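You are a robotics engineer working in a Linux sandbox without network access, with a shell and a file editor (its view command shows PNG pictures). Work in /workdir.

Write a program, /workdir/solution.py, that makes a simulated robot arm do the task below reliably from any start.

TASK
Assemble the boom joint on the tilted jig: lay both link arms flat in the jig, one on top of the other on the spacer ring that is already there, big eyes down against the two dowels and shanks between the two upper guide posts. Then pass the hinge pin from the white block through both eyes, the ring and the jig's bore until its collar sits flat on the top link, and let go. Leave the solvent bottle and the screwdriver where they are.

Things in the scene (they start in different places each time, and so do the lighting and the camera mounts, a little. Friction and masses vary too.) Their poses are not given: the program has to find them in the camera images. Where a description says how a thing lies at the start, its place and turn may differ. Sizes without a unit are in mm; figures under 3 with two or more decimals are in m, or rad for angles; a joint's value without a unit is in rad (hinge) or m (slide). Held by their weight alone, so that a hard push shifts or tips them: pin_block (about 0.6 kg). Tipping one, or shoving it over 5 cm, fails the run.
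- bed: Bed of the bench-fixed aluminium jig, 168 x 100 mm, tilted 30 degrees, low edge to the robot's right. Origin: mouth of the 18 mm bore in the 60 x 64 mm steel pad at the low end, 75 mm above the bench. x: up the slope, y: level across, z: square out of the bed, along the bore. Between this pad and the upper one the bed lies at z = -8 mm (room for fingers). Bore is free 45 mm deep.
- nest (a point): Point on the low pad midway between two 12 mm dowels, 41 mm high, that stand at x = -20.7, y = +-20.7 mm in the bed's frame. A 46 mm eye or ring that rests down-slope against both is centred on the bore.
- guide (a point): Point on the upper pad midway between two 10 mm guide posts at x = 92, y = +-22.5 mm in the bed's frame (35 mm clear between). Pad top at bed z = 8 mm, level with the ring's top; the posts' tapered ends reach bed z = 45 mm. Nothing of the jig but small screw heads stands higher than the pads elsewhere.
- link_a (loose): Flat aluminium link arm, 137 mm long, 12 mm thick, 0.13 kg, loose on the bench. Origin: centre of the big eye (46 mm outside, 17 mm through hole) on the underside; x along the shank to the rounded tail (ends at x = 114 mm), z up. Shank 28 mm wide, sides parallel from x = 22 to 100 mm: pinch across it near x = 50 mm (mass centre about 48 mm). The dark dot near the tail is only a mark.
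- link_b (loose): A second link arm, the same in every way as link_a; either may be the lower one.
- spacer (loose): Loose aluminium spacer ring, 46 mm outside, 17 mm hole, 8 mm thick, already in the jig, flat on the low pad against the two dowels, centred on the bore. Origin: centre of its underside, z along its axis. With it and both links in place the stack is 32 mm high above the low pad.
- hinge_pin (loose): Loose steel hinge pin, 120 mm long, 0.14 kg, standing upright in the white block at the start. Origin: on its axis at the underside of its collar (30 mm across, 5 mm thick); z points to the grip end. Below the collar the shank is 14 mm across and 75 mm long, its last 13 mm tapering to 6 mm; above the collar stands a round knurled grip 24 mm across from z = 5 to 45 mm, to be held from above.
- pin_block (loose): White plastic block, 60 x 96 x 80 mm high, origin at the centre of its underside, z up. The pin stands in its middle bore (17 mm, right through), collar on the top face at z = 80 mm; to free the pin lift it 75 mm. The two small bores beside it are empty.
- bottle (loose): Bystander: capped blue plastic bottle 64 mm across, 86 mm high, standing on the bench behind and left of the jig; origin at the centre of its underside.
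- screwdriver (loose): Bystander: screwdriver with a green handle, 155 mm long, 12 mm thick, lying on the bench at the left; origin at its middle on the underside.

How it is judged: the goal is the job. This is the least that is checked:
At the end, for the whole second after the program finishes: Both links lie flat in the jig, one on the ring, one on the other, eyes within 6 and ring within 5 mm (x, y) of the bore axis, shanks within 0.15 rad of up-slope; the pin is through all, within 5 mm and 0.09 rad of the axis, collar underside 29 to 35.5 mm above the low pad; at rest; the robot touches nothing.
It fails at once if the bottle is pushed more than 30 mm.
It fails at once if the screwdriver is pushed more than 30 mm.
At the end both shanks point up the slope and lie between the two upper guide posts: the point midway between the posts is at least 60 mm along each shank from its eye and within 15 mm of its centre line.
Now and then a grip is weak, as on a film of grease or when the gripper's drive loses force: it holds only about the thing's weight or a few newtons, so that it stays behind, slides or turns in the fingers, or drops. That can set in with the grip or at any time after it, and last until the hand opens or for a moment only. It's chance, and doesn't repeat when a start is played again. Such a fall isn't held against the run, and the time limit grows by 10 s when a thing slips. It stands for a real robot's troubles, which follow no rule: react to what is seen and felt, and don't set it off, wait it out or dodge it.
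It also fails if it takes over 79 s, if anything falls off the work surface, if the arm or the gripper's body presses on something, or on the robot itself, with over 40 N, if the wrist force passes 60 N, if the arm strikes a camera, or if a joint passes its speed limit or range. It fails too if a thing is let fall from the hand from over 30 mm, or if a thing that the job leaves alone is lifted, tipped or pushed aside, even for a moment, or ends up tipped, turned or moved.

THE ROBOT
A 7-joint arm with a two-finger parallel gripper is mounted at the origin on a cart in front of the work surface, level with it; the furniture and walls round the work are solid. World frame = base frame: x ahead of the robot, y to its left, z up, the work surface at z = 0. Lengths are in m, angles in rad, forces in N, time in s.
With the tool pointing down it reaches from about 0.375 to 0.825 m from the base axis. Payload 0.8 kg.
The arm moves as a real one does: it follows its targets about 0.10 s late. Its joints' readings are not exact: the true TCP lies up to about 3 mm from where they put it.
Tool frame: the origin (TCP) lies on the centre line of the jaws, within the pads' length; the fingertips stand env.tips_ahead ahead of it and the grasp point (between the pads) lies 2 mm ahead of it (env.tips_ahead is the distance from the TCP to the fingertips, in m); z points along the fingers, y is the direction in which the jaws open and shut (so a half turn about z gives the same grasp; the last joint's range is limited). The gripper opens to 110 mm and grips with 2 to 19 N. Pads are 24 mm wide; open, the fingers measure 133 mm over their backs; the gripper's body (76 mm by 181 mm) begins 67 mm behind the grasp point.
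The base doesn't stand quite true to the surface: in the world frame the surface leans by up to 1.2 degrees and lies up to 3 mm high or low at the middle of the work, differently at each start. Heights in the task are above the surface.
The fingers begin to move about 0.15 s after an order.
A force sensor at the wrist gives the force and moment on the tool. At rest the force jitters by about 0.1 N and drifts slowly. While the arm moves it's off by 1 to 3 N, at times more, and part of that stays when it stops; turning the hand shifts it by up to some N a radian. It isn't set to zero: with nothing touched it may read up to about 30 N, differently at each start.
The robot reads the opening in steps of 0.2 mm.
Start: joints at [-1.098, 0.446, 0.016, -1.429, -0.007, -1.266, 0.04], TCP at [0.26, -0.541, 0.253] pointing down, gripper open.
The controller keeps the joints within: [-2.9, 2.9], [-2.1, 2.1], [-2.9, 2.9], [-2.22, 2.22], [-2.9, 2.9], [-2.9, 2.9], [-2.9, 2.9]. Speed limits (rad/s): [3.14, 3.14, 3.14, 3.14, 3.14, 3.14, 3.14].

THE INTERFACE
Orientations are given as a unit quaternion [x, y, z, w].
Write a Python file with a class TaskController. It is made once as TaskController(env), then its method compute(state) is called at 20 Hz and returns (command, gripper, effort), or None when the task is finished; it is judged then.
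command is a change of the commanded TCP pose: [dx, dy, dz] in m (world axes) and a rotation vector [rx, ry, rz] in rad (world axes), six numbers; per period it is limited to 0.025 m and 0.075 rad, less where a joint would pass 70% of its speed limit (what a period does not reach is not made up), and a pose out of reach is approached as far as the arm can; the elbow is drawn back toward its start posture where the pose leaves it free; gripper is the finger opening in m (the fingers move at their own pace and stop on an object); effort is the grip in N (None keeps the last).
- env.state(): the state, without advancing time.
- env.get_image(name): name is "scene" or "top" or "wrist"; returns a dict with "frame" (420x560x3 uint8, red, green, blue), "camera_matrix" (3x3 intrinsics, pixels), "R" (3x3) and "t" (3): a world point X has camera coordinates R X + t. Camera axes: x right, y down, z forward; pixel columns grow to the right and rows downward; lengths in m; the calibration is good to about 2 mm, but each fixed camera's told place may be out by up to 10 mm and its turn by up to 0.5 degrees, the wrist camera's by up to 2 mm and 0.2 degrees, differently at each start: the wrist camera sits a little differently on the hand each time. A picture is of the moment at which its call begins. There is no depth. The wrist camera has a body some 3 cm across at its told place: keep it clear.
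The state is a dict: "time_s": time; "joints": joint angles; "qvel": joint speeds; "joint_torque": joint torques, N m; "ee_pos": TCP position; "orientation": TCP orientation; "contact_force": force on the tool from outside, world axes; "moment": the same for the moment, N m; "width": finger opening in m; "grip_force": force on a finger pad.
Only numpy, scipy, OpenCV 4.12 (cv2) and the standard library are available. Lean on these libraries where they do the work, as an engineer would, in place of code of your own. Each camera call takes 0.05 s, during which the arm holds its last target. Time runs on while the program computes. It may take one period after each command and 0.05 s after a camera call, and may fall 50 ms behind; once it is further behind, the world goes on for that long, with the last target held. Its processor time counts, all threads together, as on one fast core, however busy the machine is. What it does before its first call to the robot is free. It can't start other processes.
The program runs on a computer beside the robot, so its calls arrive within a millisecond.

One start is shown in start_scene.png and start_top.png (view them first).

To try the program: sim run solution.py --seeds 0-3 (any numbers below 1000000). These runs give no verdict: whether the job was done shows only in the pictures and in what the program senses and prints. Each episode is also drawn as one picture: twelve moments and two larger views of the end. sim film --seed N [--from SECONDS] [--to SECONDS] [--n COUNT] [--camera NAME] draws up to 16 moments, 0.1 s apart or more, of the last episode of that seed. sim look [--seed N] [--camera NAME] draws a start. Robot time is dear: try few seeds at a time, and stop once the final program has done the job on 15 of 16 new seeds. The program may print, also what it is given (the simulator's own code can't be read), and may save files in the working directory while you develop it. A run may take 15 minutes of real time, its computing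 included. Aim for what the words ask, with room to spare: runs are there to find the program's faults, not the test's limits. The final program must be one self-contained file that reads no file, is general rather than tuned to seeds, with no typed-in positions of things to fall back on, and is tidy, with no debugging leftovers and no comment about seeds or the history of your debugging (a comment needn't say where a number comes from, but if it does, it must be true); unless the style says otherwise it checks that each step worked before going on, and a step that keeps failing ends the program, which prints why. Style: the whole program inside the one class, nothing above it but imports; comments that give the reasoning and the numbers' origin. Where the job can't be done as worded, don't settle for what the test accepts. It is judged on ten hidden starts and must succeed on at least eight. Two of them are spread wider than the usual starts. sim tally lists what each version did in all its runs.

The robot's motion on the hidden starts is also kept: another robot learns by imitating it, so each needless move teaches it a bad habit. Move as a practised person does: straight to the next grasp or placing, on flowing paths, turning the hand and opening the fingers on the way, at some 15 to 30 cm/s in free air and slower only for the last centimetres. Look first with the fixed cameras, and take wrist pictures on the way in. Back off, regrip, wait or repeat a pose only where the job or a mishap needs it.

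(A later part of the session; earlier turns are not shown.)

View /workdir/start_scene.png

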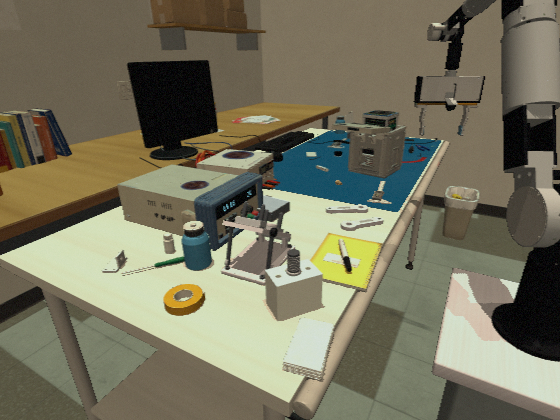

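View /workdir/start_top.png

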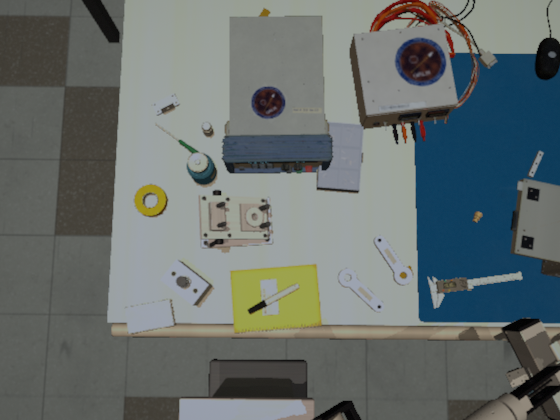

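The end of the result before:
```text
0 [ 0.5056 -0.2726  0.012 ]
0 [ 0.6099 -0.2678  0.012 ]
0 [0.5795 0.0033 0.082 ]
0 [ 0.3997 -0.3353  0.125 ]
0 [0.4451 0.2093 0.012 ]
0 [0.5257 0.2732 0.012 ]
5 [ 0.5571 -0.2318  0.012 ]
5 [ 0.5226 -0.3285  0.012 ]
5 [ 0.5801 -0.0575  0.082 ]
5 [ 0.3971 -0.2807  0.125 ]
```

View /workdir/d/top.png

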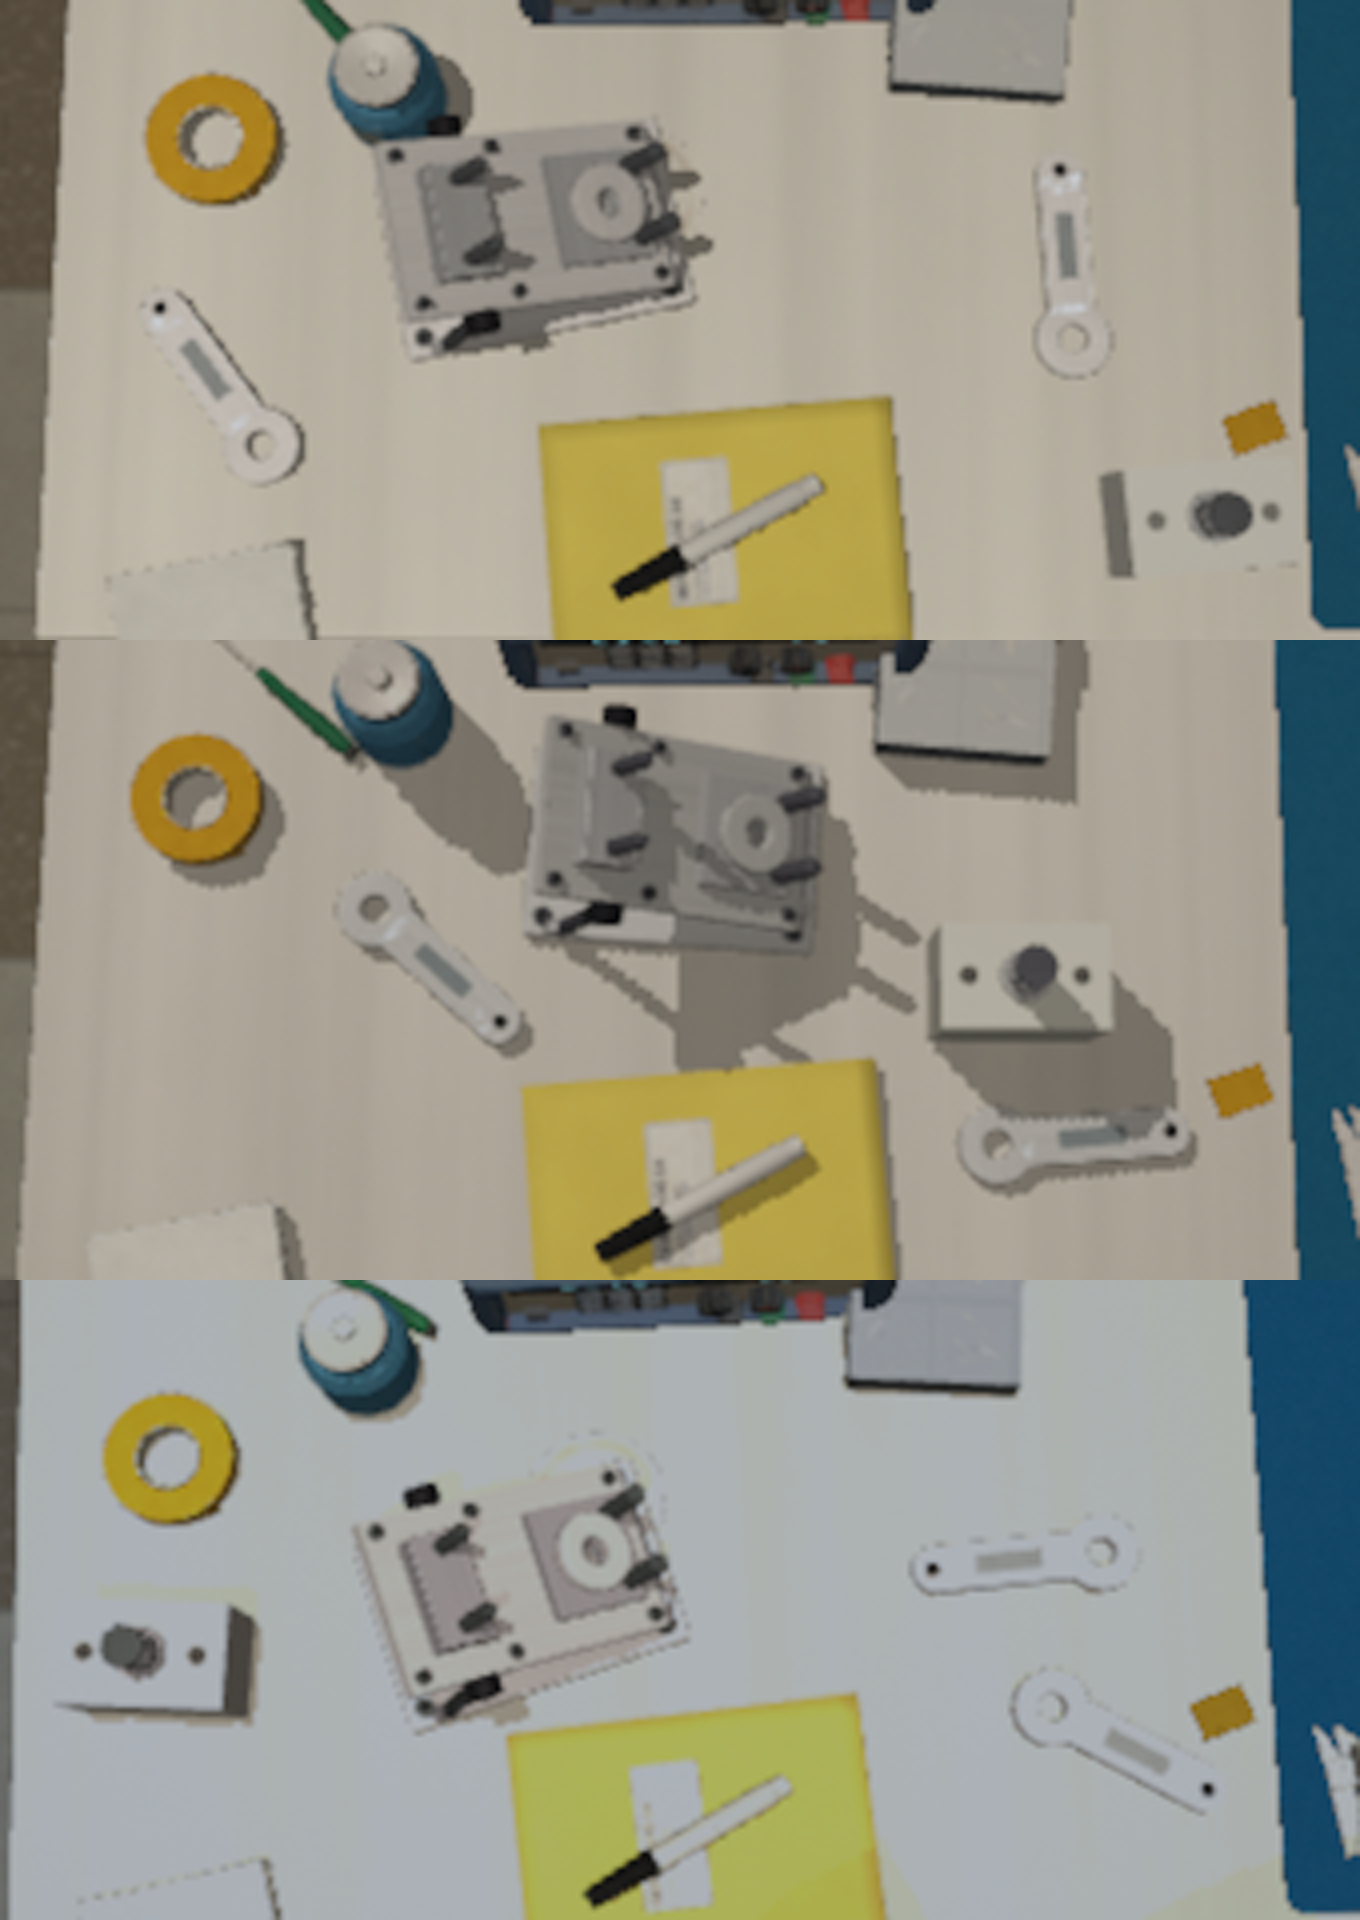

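```bash
cd /workdir; cat > ex.py <<'E'
import numpy as np, cv2, pickle
from scipy.spatial.transform import Rotation as Ro
class TaskController:
    def __init__(s, env):
        s.env=env; s.st=env.state(); s.p=s.st['ee_pos'].copy(); s.R=Ro.from_quat(s.st['orientation']); s.g=s.run(); s.w=.11; s.log=[]; s.im=[]
    def compute(s, st):
        s.st=st; s.log.append((st,s.p.copy(),s.R.as_quat()))
        try: p,R=next(s.g)
        except StopIteration:
            pickle.dump((s.log,s.im),open('d/ex.pkl','wb')); return None
        c=np.r_[p-s.p,(R*s.R.inv()).as_rotvec()]; s.p,s.R=p,R
        return c,s.w,19
    def go(s,p,R,v=.25,snap=True):
        p=np.array(p,float);p0,R0=s.p,s.R; rv=(R*R0.inv()).as_rotvec()
        n=int(max(np.linalg.norm(p-p0)/v,np.linalg.norm(rv)/.9,.3)*1.5/.05)+1
        for i in range(1,n+1):
            u=i/n;u=u*u*(3-2*u); yield p0+(p-p0)*u,Ro.from_rotvec(rv*u)*R0
        for i in range(8): yield s.p,s.R
        if snap:
            s.im.append((s.env.state(),s.env.get_image('wrist')))
            print(len(s.im)-1,round(s.st['time_s'],2),((s.st['ee_pos']-s.p)*1e3).round(1),(Ro.from_quat(s.st['orientation'])*s.R.inv()).as_rotvec().round(4),s.st['joints'].round(2),s.st['contact_force'].round(2),s.st['width'])
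    def D(s,yaw,tilt=0,ty=0):
        return Ro.from_euler('z',ty)*Ro.from_euler('y',-tilt)*Ro.from_euler('z',yaw-ty)*Ro.from_euler('x',np.pi)
    def run(s):
        yield from s.go([.40,-.335,.25],s.D(-1.5))
        yield from s.go([.40,-.335,.17],s.D(-1.5))
        yield from s.go([.556,-.27,.2],s.D(0.04))
        s.w=.06
        yield from s.go([.556,-.27,.12],s.D(0.04))
        yield from s.go([.556,-.27,.05],s.D(0.04))
        yield from s.go([.556,-.27,.25],s.D(0.04),snap=False)
        ty=np.pi/2+.15; B=Ro.from_euler('z',ty)*Ro.from_euler('y',-np.pi/6); o=np.array([.58,.007,.075])
        yield from s.go([.56,-.05,.25],s.D(0))
        for h in(.16,.10): yield from s.go(o+B.apply([.05,0,h]),s.D(ty,np.pi/6,ty))
        yield from s.go(o+B.apply([0,0,.16]),s.D(ty,np.pi/6,ty))
        yield from s.go([.56,.0,.25],s.D(0),snap=False)
        for h in(.16,.10): yield from s.go(o+B.apply([.05,0,h]),s.D(ty-np.pi,np.pi/6,ty))
        yield from s.go(o+B.apply([0,0,.16]),s.D(ty-np.pi,np.pi/6,ty))
        yield from s.go([.56,.0,.25],s.D(0),snap=False)
        yield from s.go([.485,.24,.2],s.D(0.67))
        yield from s.go([.485,.24,.08],s.D(0.67))
        s.w=0
        yield from s.go([.485,.24,.2],s.D(0.67))
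E
sim run ex.py --seeds 0; cat > m3.py <<'E'
import pickle,numpy as np,cv2
log,im=pickle.load(open('d/ex.pkl','rb'))
T=[i[1]['frame'] for i in im]
while len(T)%3: T.append(T[0]*0)
cv2.imwrite('d/w.png',np.vstack([np.hstack(T[i:i+3]) for i in range(0,len(T),3)])[:,:,::-1])
E
python3 m3.py
```

View /workdir/d/w.png

```text
seed 0: ran (33.4 s, 0.05 s of it while the program computed)
  peaks (forces smoothed over 0.04 s; joint_speed as a share of its limit): {'wrist_N': 1.28, 'joint_speed': 0.35}
  printed:
    0 1.9 [0.7 0.1 1.3] [-0.002  -0.001   0.0014] [-0.66  0.29  0.01 -1.66 -0.   -1.19  0.85] [  5.65   6.33 -11.82] 0.109926
    1 2.85 [-0.2 -0.1  1.1] [-0.002  -0.0002  0.    ] [-0.65  0.37 -0.01 -1.76  0.   -1.01  0.84] [  5.49   6.12 -11.64] 0.109926
    2 5.9 [ 0.2 -0.1  0.7] [-0.0001 -0.0014  0.0009] [-0.56  0.5   0.21 -1.48 -0.11 -1.17 -0.37] [ -1.99   4.63 -11.58] 0.109926
    3 6.85 [ 0.9 -0.7  1.7] [-0.001  -0.0034 -0.0001] [-0.52  0.58  0.14 -1.55 -0.09 -1.01 -0.39] [ -1.8    4.7  -11.41] 0.060078
    4 7.75 [-1.2  0.3 -0. ] [0.0008 0.0008 0.0002] [-0.49  0.68  0.1  -1.6  -0.08 -0.87 -0.4 ] [ -2.04   4.81 -11.63] 0.060078
    5 11.2 [-0.1  0.3  1.3] [-0.0006 -0.0022  0.0003] [-0.11  0.36  0.08 -1.56 -0.03 -1.22 -0.03] [ -2.11   5.01 -11.86] 0.060078
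    6 14.65 [ 0.  -0.7  0.9] [ 0.0023 -0.0003 -0.0007] [-0.46  0.51  0.34 -1.43  0.34 -1.41 -1.96] [ -0.26  -2.6  -13.82] 0.060078
    7 15.55 [ 1.  -0.8  1.3] [ 0.0011 -0.002  -0.001 ] [-0.4   0.54  0.3  -1.51  0.37 -1.28 -1.99] [ -0.18  -2.73 -13.88] 0.060078
    8 16.5 [-0.5 -0.7  0.4] [ 0.0014  0.0011 -0.0005] [-0.47  0.57  0.27 -1.39  0.34 -1.42 -2.04] [ -0.06  -2.3  -13.79] 0.060078
    9 22.85 [ 0.3 -0.1  0.3] [-0.0006  0.0006  0.    ] [-0.23  0.54 -0.01 -1.37  0.49 -1.46  1.07] [ 5.48  6.47 -9.38] 0.060078
    10 23.75 [0.4 1.  1.6] [-0.0014 -0.0021  0.0024] [-0.23  0.56  0.06 -1.47  0.48 -1.32  1.07] [ 4.94  6.31 -9.22] 0.060078
    11 24.7 [-0.2  0.5 -0.3] [0.     0.0022 0.0027] [-0.36  0.59  0.1  -1.35  0.42 -1.45  1.04] [ 5.03  6.43 -9.4 ] 0.060078
    12 29.6 [-0.8 -0.9  0. ] [-0.0006  0.0002  0.0006] [ 0.33  0.35  0.22 -1.71 -0.08 -1.09 -0.1 ] [ -3.18   1.66 -11.79] 0.060078
    13 30.8 [ 0.6 -0.1  1.5] [ 0.0014 -0.0031 -0.0001] [ 0.41  0.5   0.12 -1.81 -0.08 -0.83 -0.11] [ -3.02   1.53 -11.43] 0.060078
    14 32.0 [-0.4 -0.6 -0.1] [ 0.      0.0003 -0.    ] [ 0.44  0.36  0.08 -1.69 -0.03 -1.09 -0.15] [ -2.87   1.5  -11.65] 0.000372
seed 0 drawn, picture: /workdir/pics/film_13_0.png
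1 run
```

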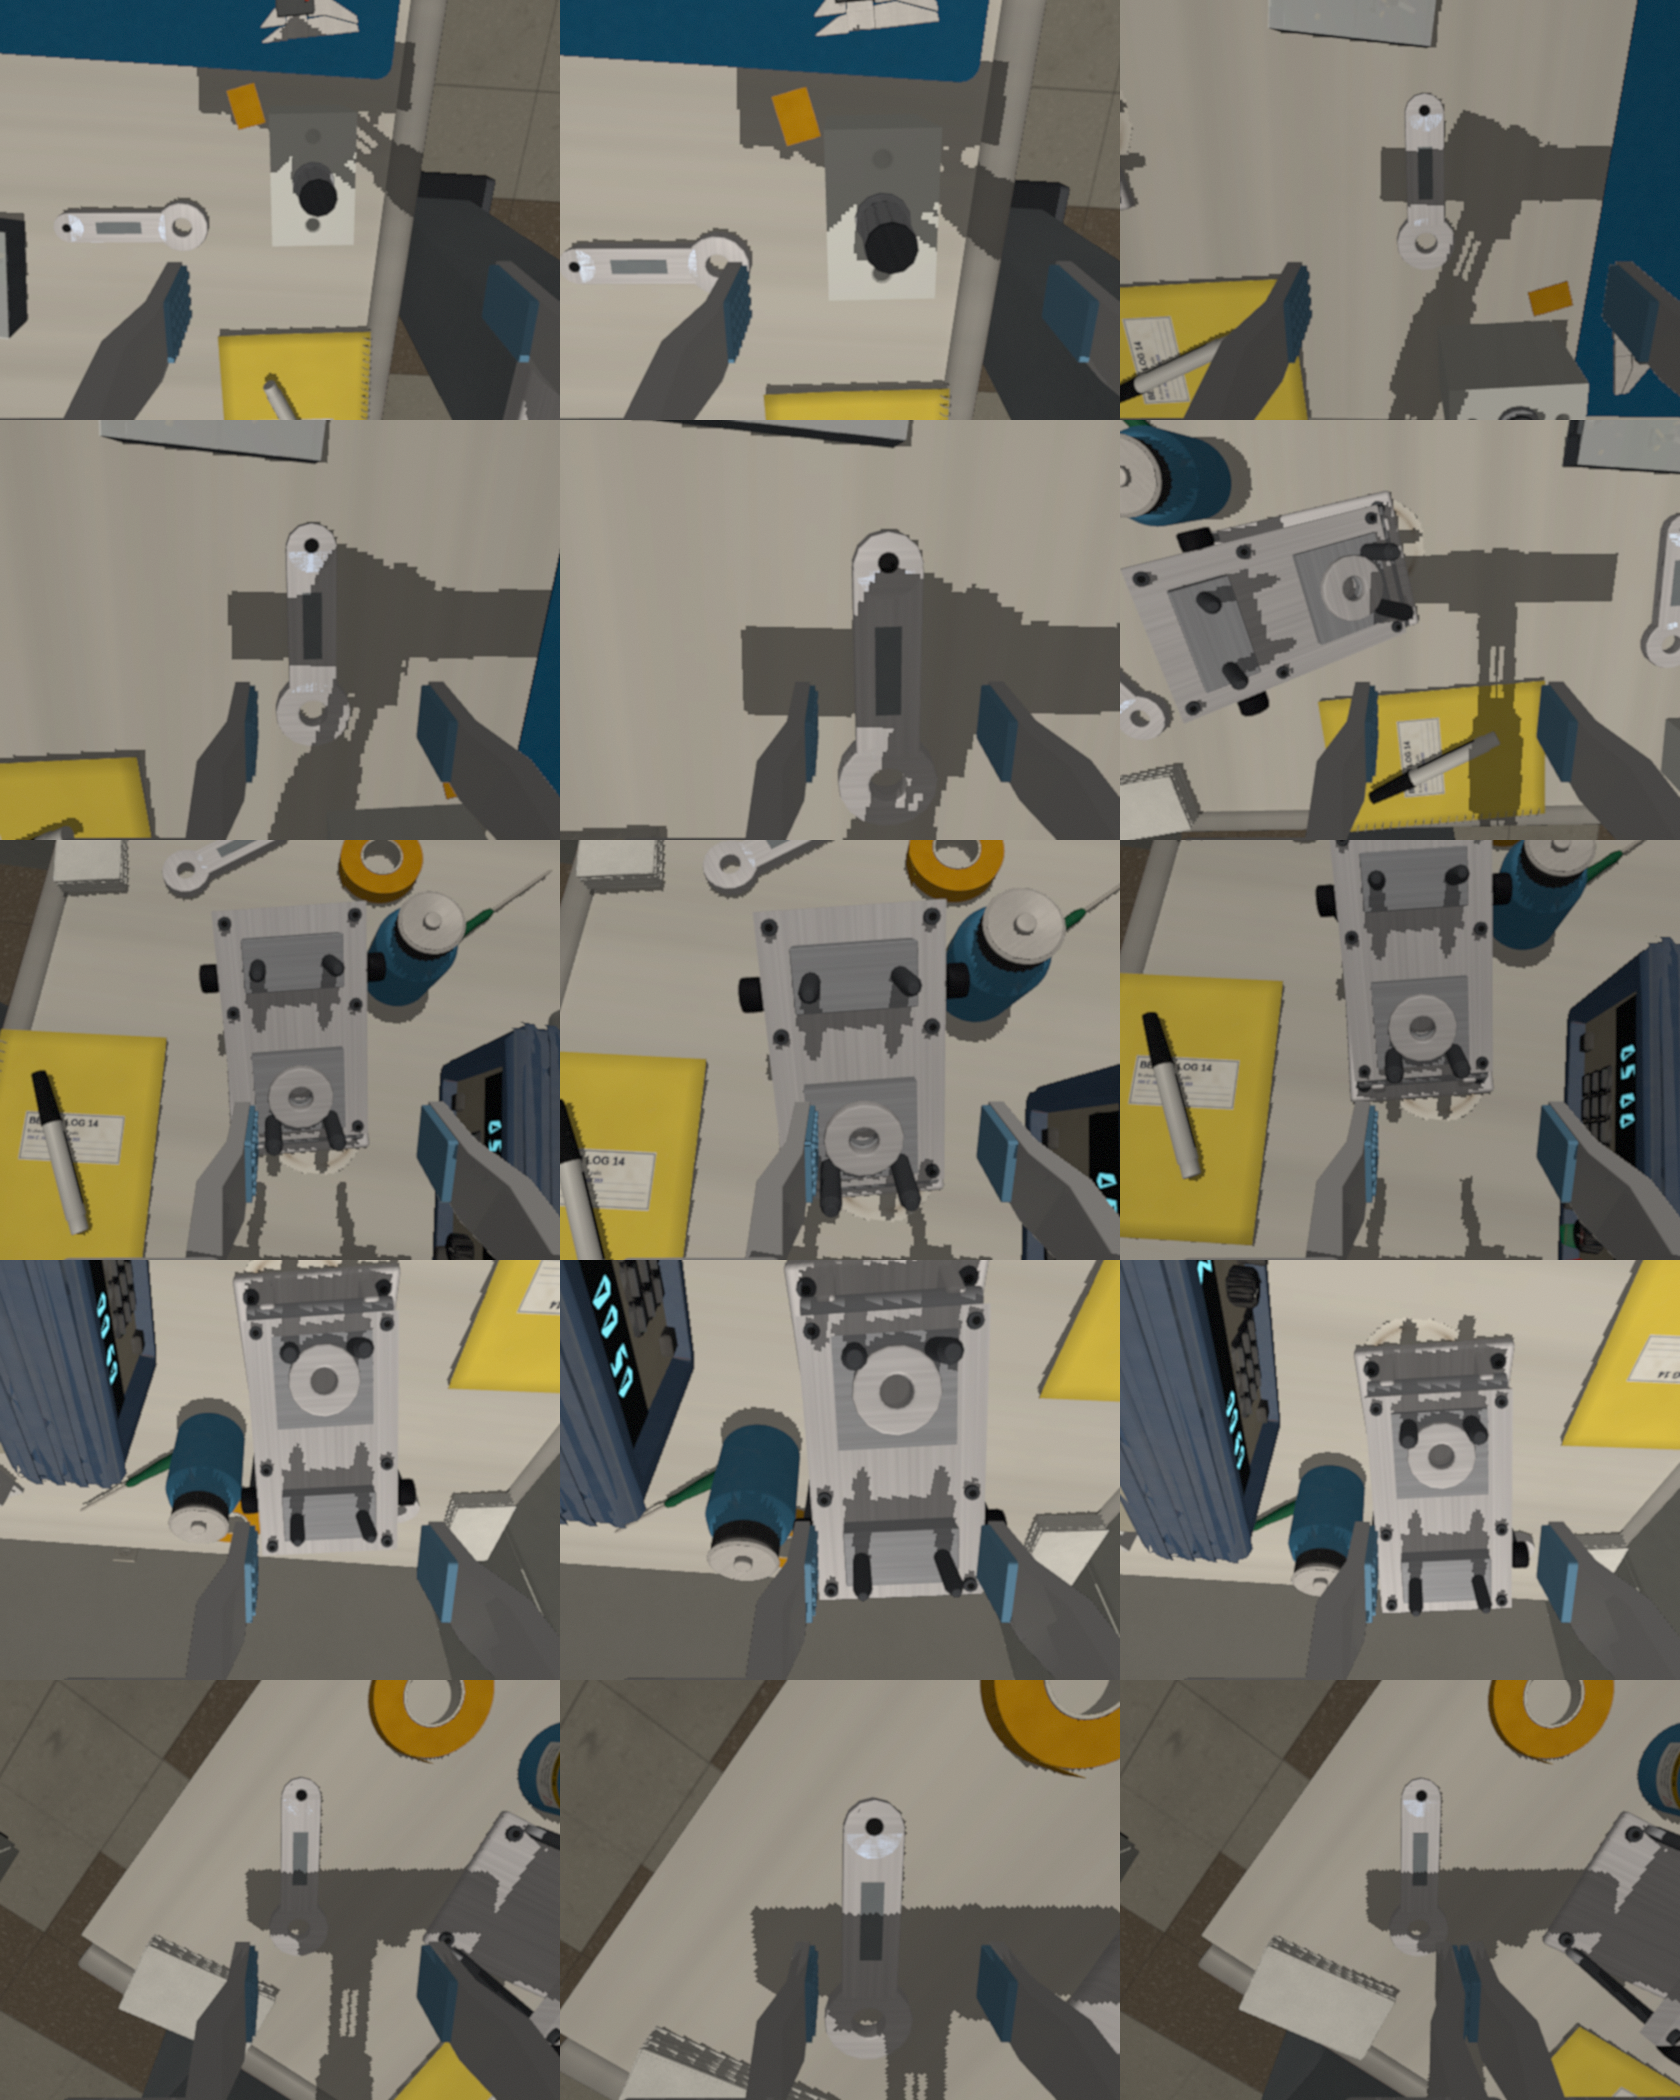

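View /workdir/pics/film_13_0.png

```bash
cd /workdir; cat > m4.py <<'E'
import pickle,numpy as np,cv2
from scipy.spatial.transform import Rotation as Ro
from scipy.optimize import least_squares
log,im=pickle.load(open('d/ex.pkl','rb'))
np.set_printoptions(precision=4,suppress=True,linewidth=150)
T=[cv2.resize(im[k][1]['frame'][y:y+330,x:x+260],None,fx=3,fy=3,interpolation=cv2.INTER_CUBIC) for k,x,y in ((4,200,90),(13,190,90),(1,210,60),(7,170,50),(10,210,20),(5,20,40))]
T=[np.clip(t*1.3,0,255).astype(np.uint8) for t in T]
cv2.imwrite('d/w.png',np.vstack([np.hstack(T[i:i+3]) for i in range(0,len(T),3)])[:,:,::-1])
for st,o in im[::4]:
    R=Ro.from_quat(st['orientation']).as_matrix(); Rc=np.array(o['R']); c=-Rc.T@o['t']
    print(R.T@(c-st['ee_pos']),(Rc@R).ravel())
for i in list(range(0,45,2)): st,p,q=log[i]; print(round(st['time_s'],2),(st['ee_pos']-p)*1e3,st['contact_force'],st['moment'])
for i in range(118,135): print(log[i][0]['time_s'],log[i][0]['width'])
E
python3 m4.py
```

View /workdir/d/w.png

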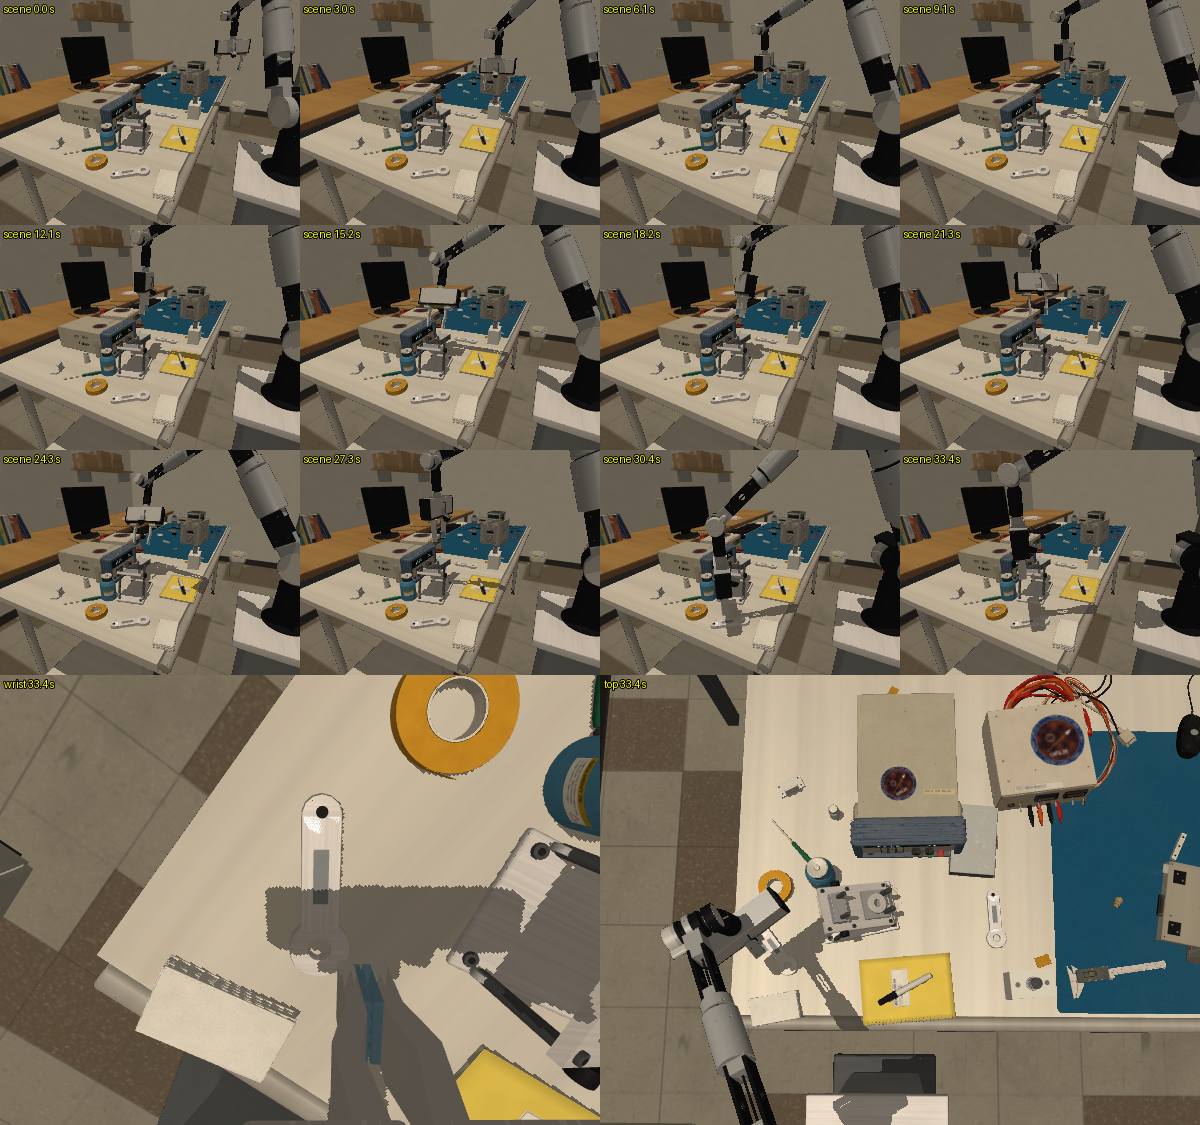

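```text
[ 0.0788 -0.0214 -0.1376] [-0.0001  1.     -0.0001 -0.9566 -0.0001 -0.2914 -0.2914  0.      0.9566]
[ 0.0788 -0.0214 -0.1376] [-0.0001  1.     -0.0001 -0.9566 -0.0001 -0.2914 -0.2914  0.      0.9566]
[ 0.0788 -0.0214 -0.1376] [-0.0001  1.     -0.0001 -0.9566 -0.0001 -0.2914 -0.2914  0.0001  0.9566]
[ 0.0788 -0.0214 -0.1376] [-0.0001  1.     -0.0001 -0.9566 -0.0001 -0.2914 -0.2914  0.      0.9566]
0.0 [0. 0. 0.] [  3.5833   6.9641 -11.6697] [ 0.2165 -0.0146  0.0559]
0.1 [-1.7843 -2.6021  0.057 ] [  3.4362   6.8518 -11.8592] [0.217  0.0018 0.0616]
0.2 [-4.4214 -8.289   1.3092] [  2.7711   7.0372 -11.4264] [0.1724 0.0077 0.0612]
0.3 [ -6.499  -11.8125   1.477 ] [  3.1295   6.8737 -11.314 ] [0.2055 0.0041 0.0563]
0.4 [ -8.5087 -14.6545   1.4803] [  2.6608   6.705  -11.0623] [ 0.2038 -0.0016  0.064 ]
0.5 [-10.0177 -17.0578   1.6141] [  3.61     6.7984 -11.2083] [ 0.2196 -0.0073  0.0553]
0.6 [-11.0629 -18.7612   1.7219] [  3.0193   6.5774 -11.7197] [ 0.2121 -0.0105  0.0621]
0.7 [-11.6688 -19.7571   1.803 ] [  3.1593   6.5841 -11.585 ] [ 0.2284 -0.0249  0.0571]
0.8 [-11.8322 -20.0511   1.8516] [  3.7357   6.9313 -12.3845] [ 0.2246 -0.0337  0.0702]
0.9 [-11.6165 -19.6758   1.8832] [  3.9276   5.9111 -12.0299] [ 0.2342 -0.0622  0.07  ]
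1.0 [-11.3208 -18.8303   1.9078] [  5.1697   6.8681 -12.4779] [ 0.2487 -0.051   0.0632]
1.1 [-10.8543 -17.5283   1.9223] [  5.1862   6.5696 -12.0114] [ 0.2546 -0.0641  0.0734]
1.2 [-10.0252 -15.6792   1.9186] [  6.1135   7.4825 -12.1113] [ 0.2479 -0.0666  0.072 ]
1.3 [ -8.2724 -12.8413   1.8778] [  4.3887   6.3323 -11.9811] [ 0.2534 -0.0804  0.0724]
1.4 [-5.6354 -9.0291  1.819 ] [  5.6433   7.5936 -12.1758] [ 0.2676 -0.0767  0.0695]
1.5 [-2.5528 -4.5312  1.7263] [  5.8289   7.0417 -11.7619] [ 0.2745 -0.095   0.066 ]
1.6 [-0.6124 -1.6006  1.4121] [  5.5055   6.7277 -11.8157] [ 0.2535 -0.0754  0.0623]
1.7 [-0.0883 -0.8375  1.299 ] [  5.5417   6.223  -11.8688] [ 0.2329 -0.0812  0.0666]
1.8 [ 0.2972 -0.3883  1.2921] [  5.4252   6.3409 -11.8843] [ 0.246  -0.0698  0.0688]
1.9 [0.734  0.1269 1.2893] [  5.6497   6.3326 -11.8223] [ 0.2413 -0.0761  0.0599]
2.05 [1.4474 0.2434 9.1616] [  5.981   6.332 -11.398] [ 0.2485 -0.0754  0.0715]
2.15 [ 1.5468 -0.7936 20.9498] [  5.0417   6.7452 -11.1076] [ 0.2433 -0.0662  0.0708]
2.25 [ 1.2385 -0.8004 24.9662] [  6.008    6.2103 -10.542 ] [ 0.241  -0.0778  0.0739]
6.05 0.109926
6.1 0.109926
6.15 0.106764
6.2 0.10099799999999999
6.25 0.094488
6.3 0.087606
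6.35 0.080538
6.4 0.07347
6.45 0.066402
6.5 0.062124
6.55 0.060822
6.6 0.060264
6.65 0.060078
6.7 0.060078
6.75 0.060078
6.8 0.060078
6.85 0.060078
```

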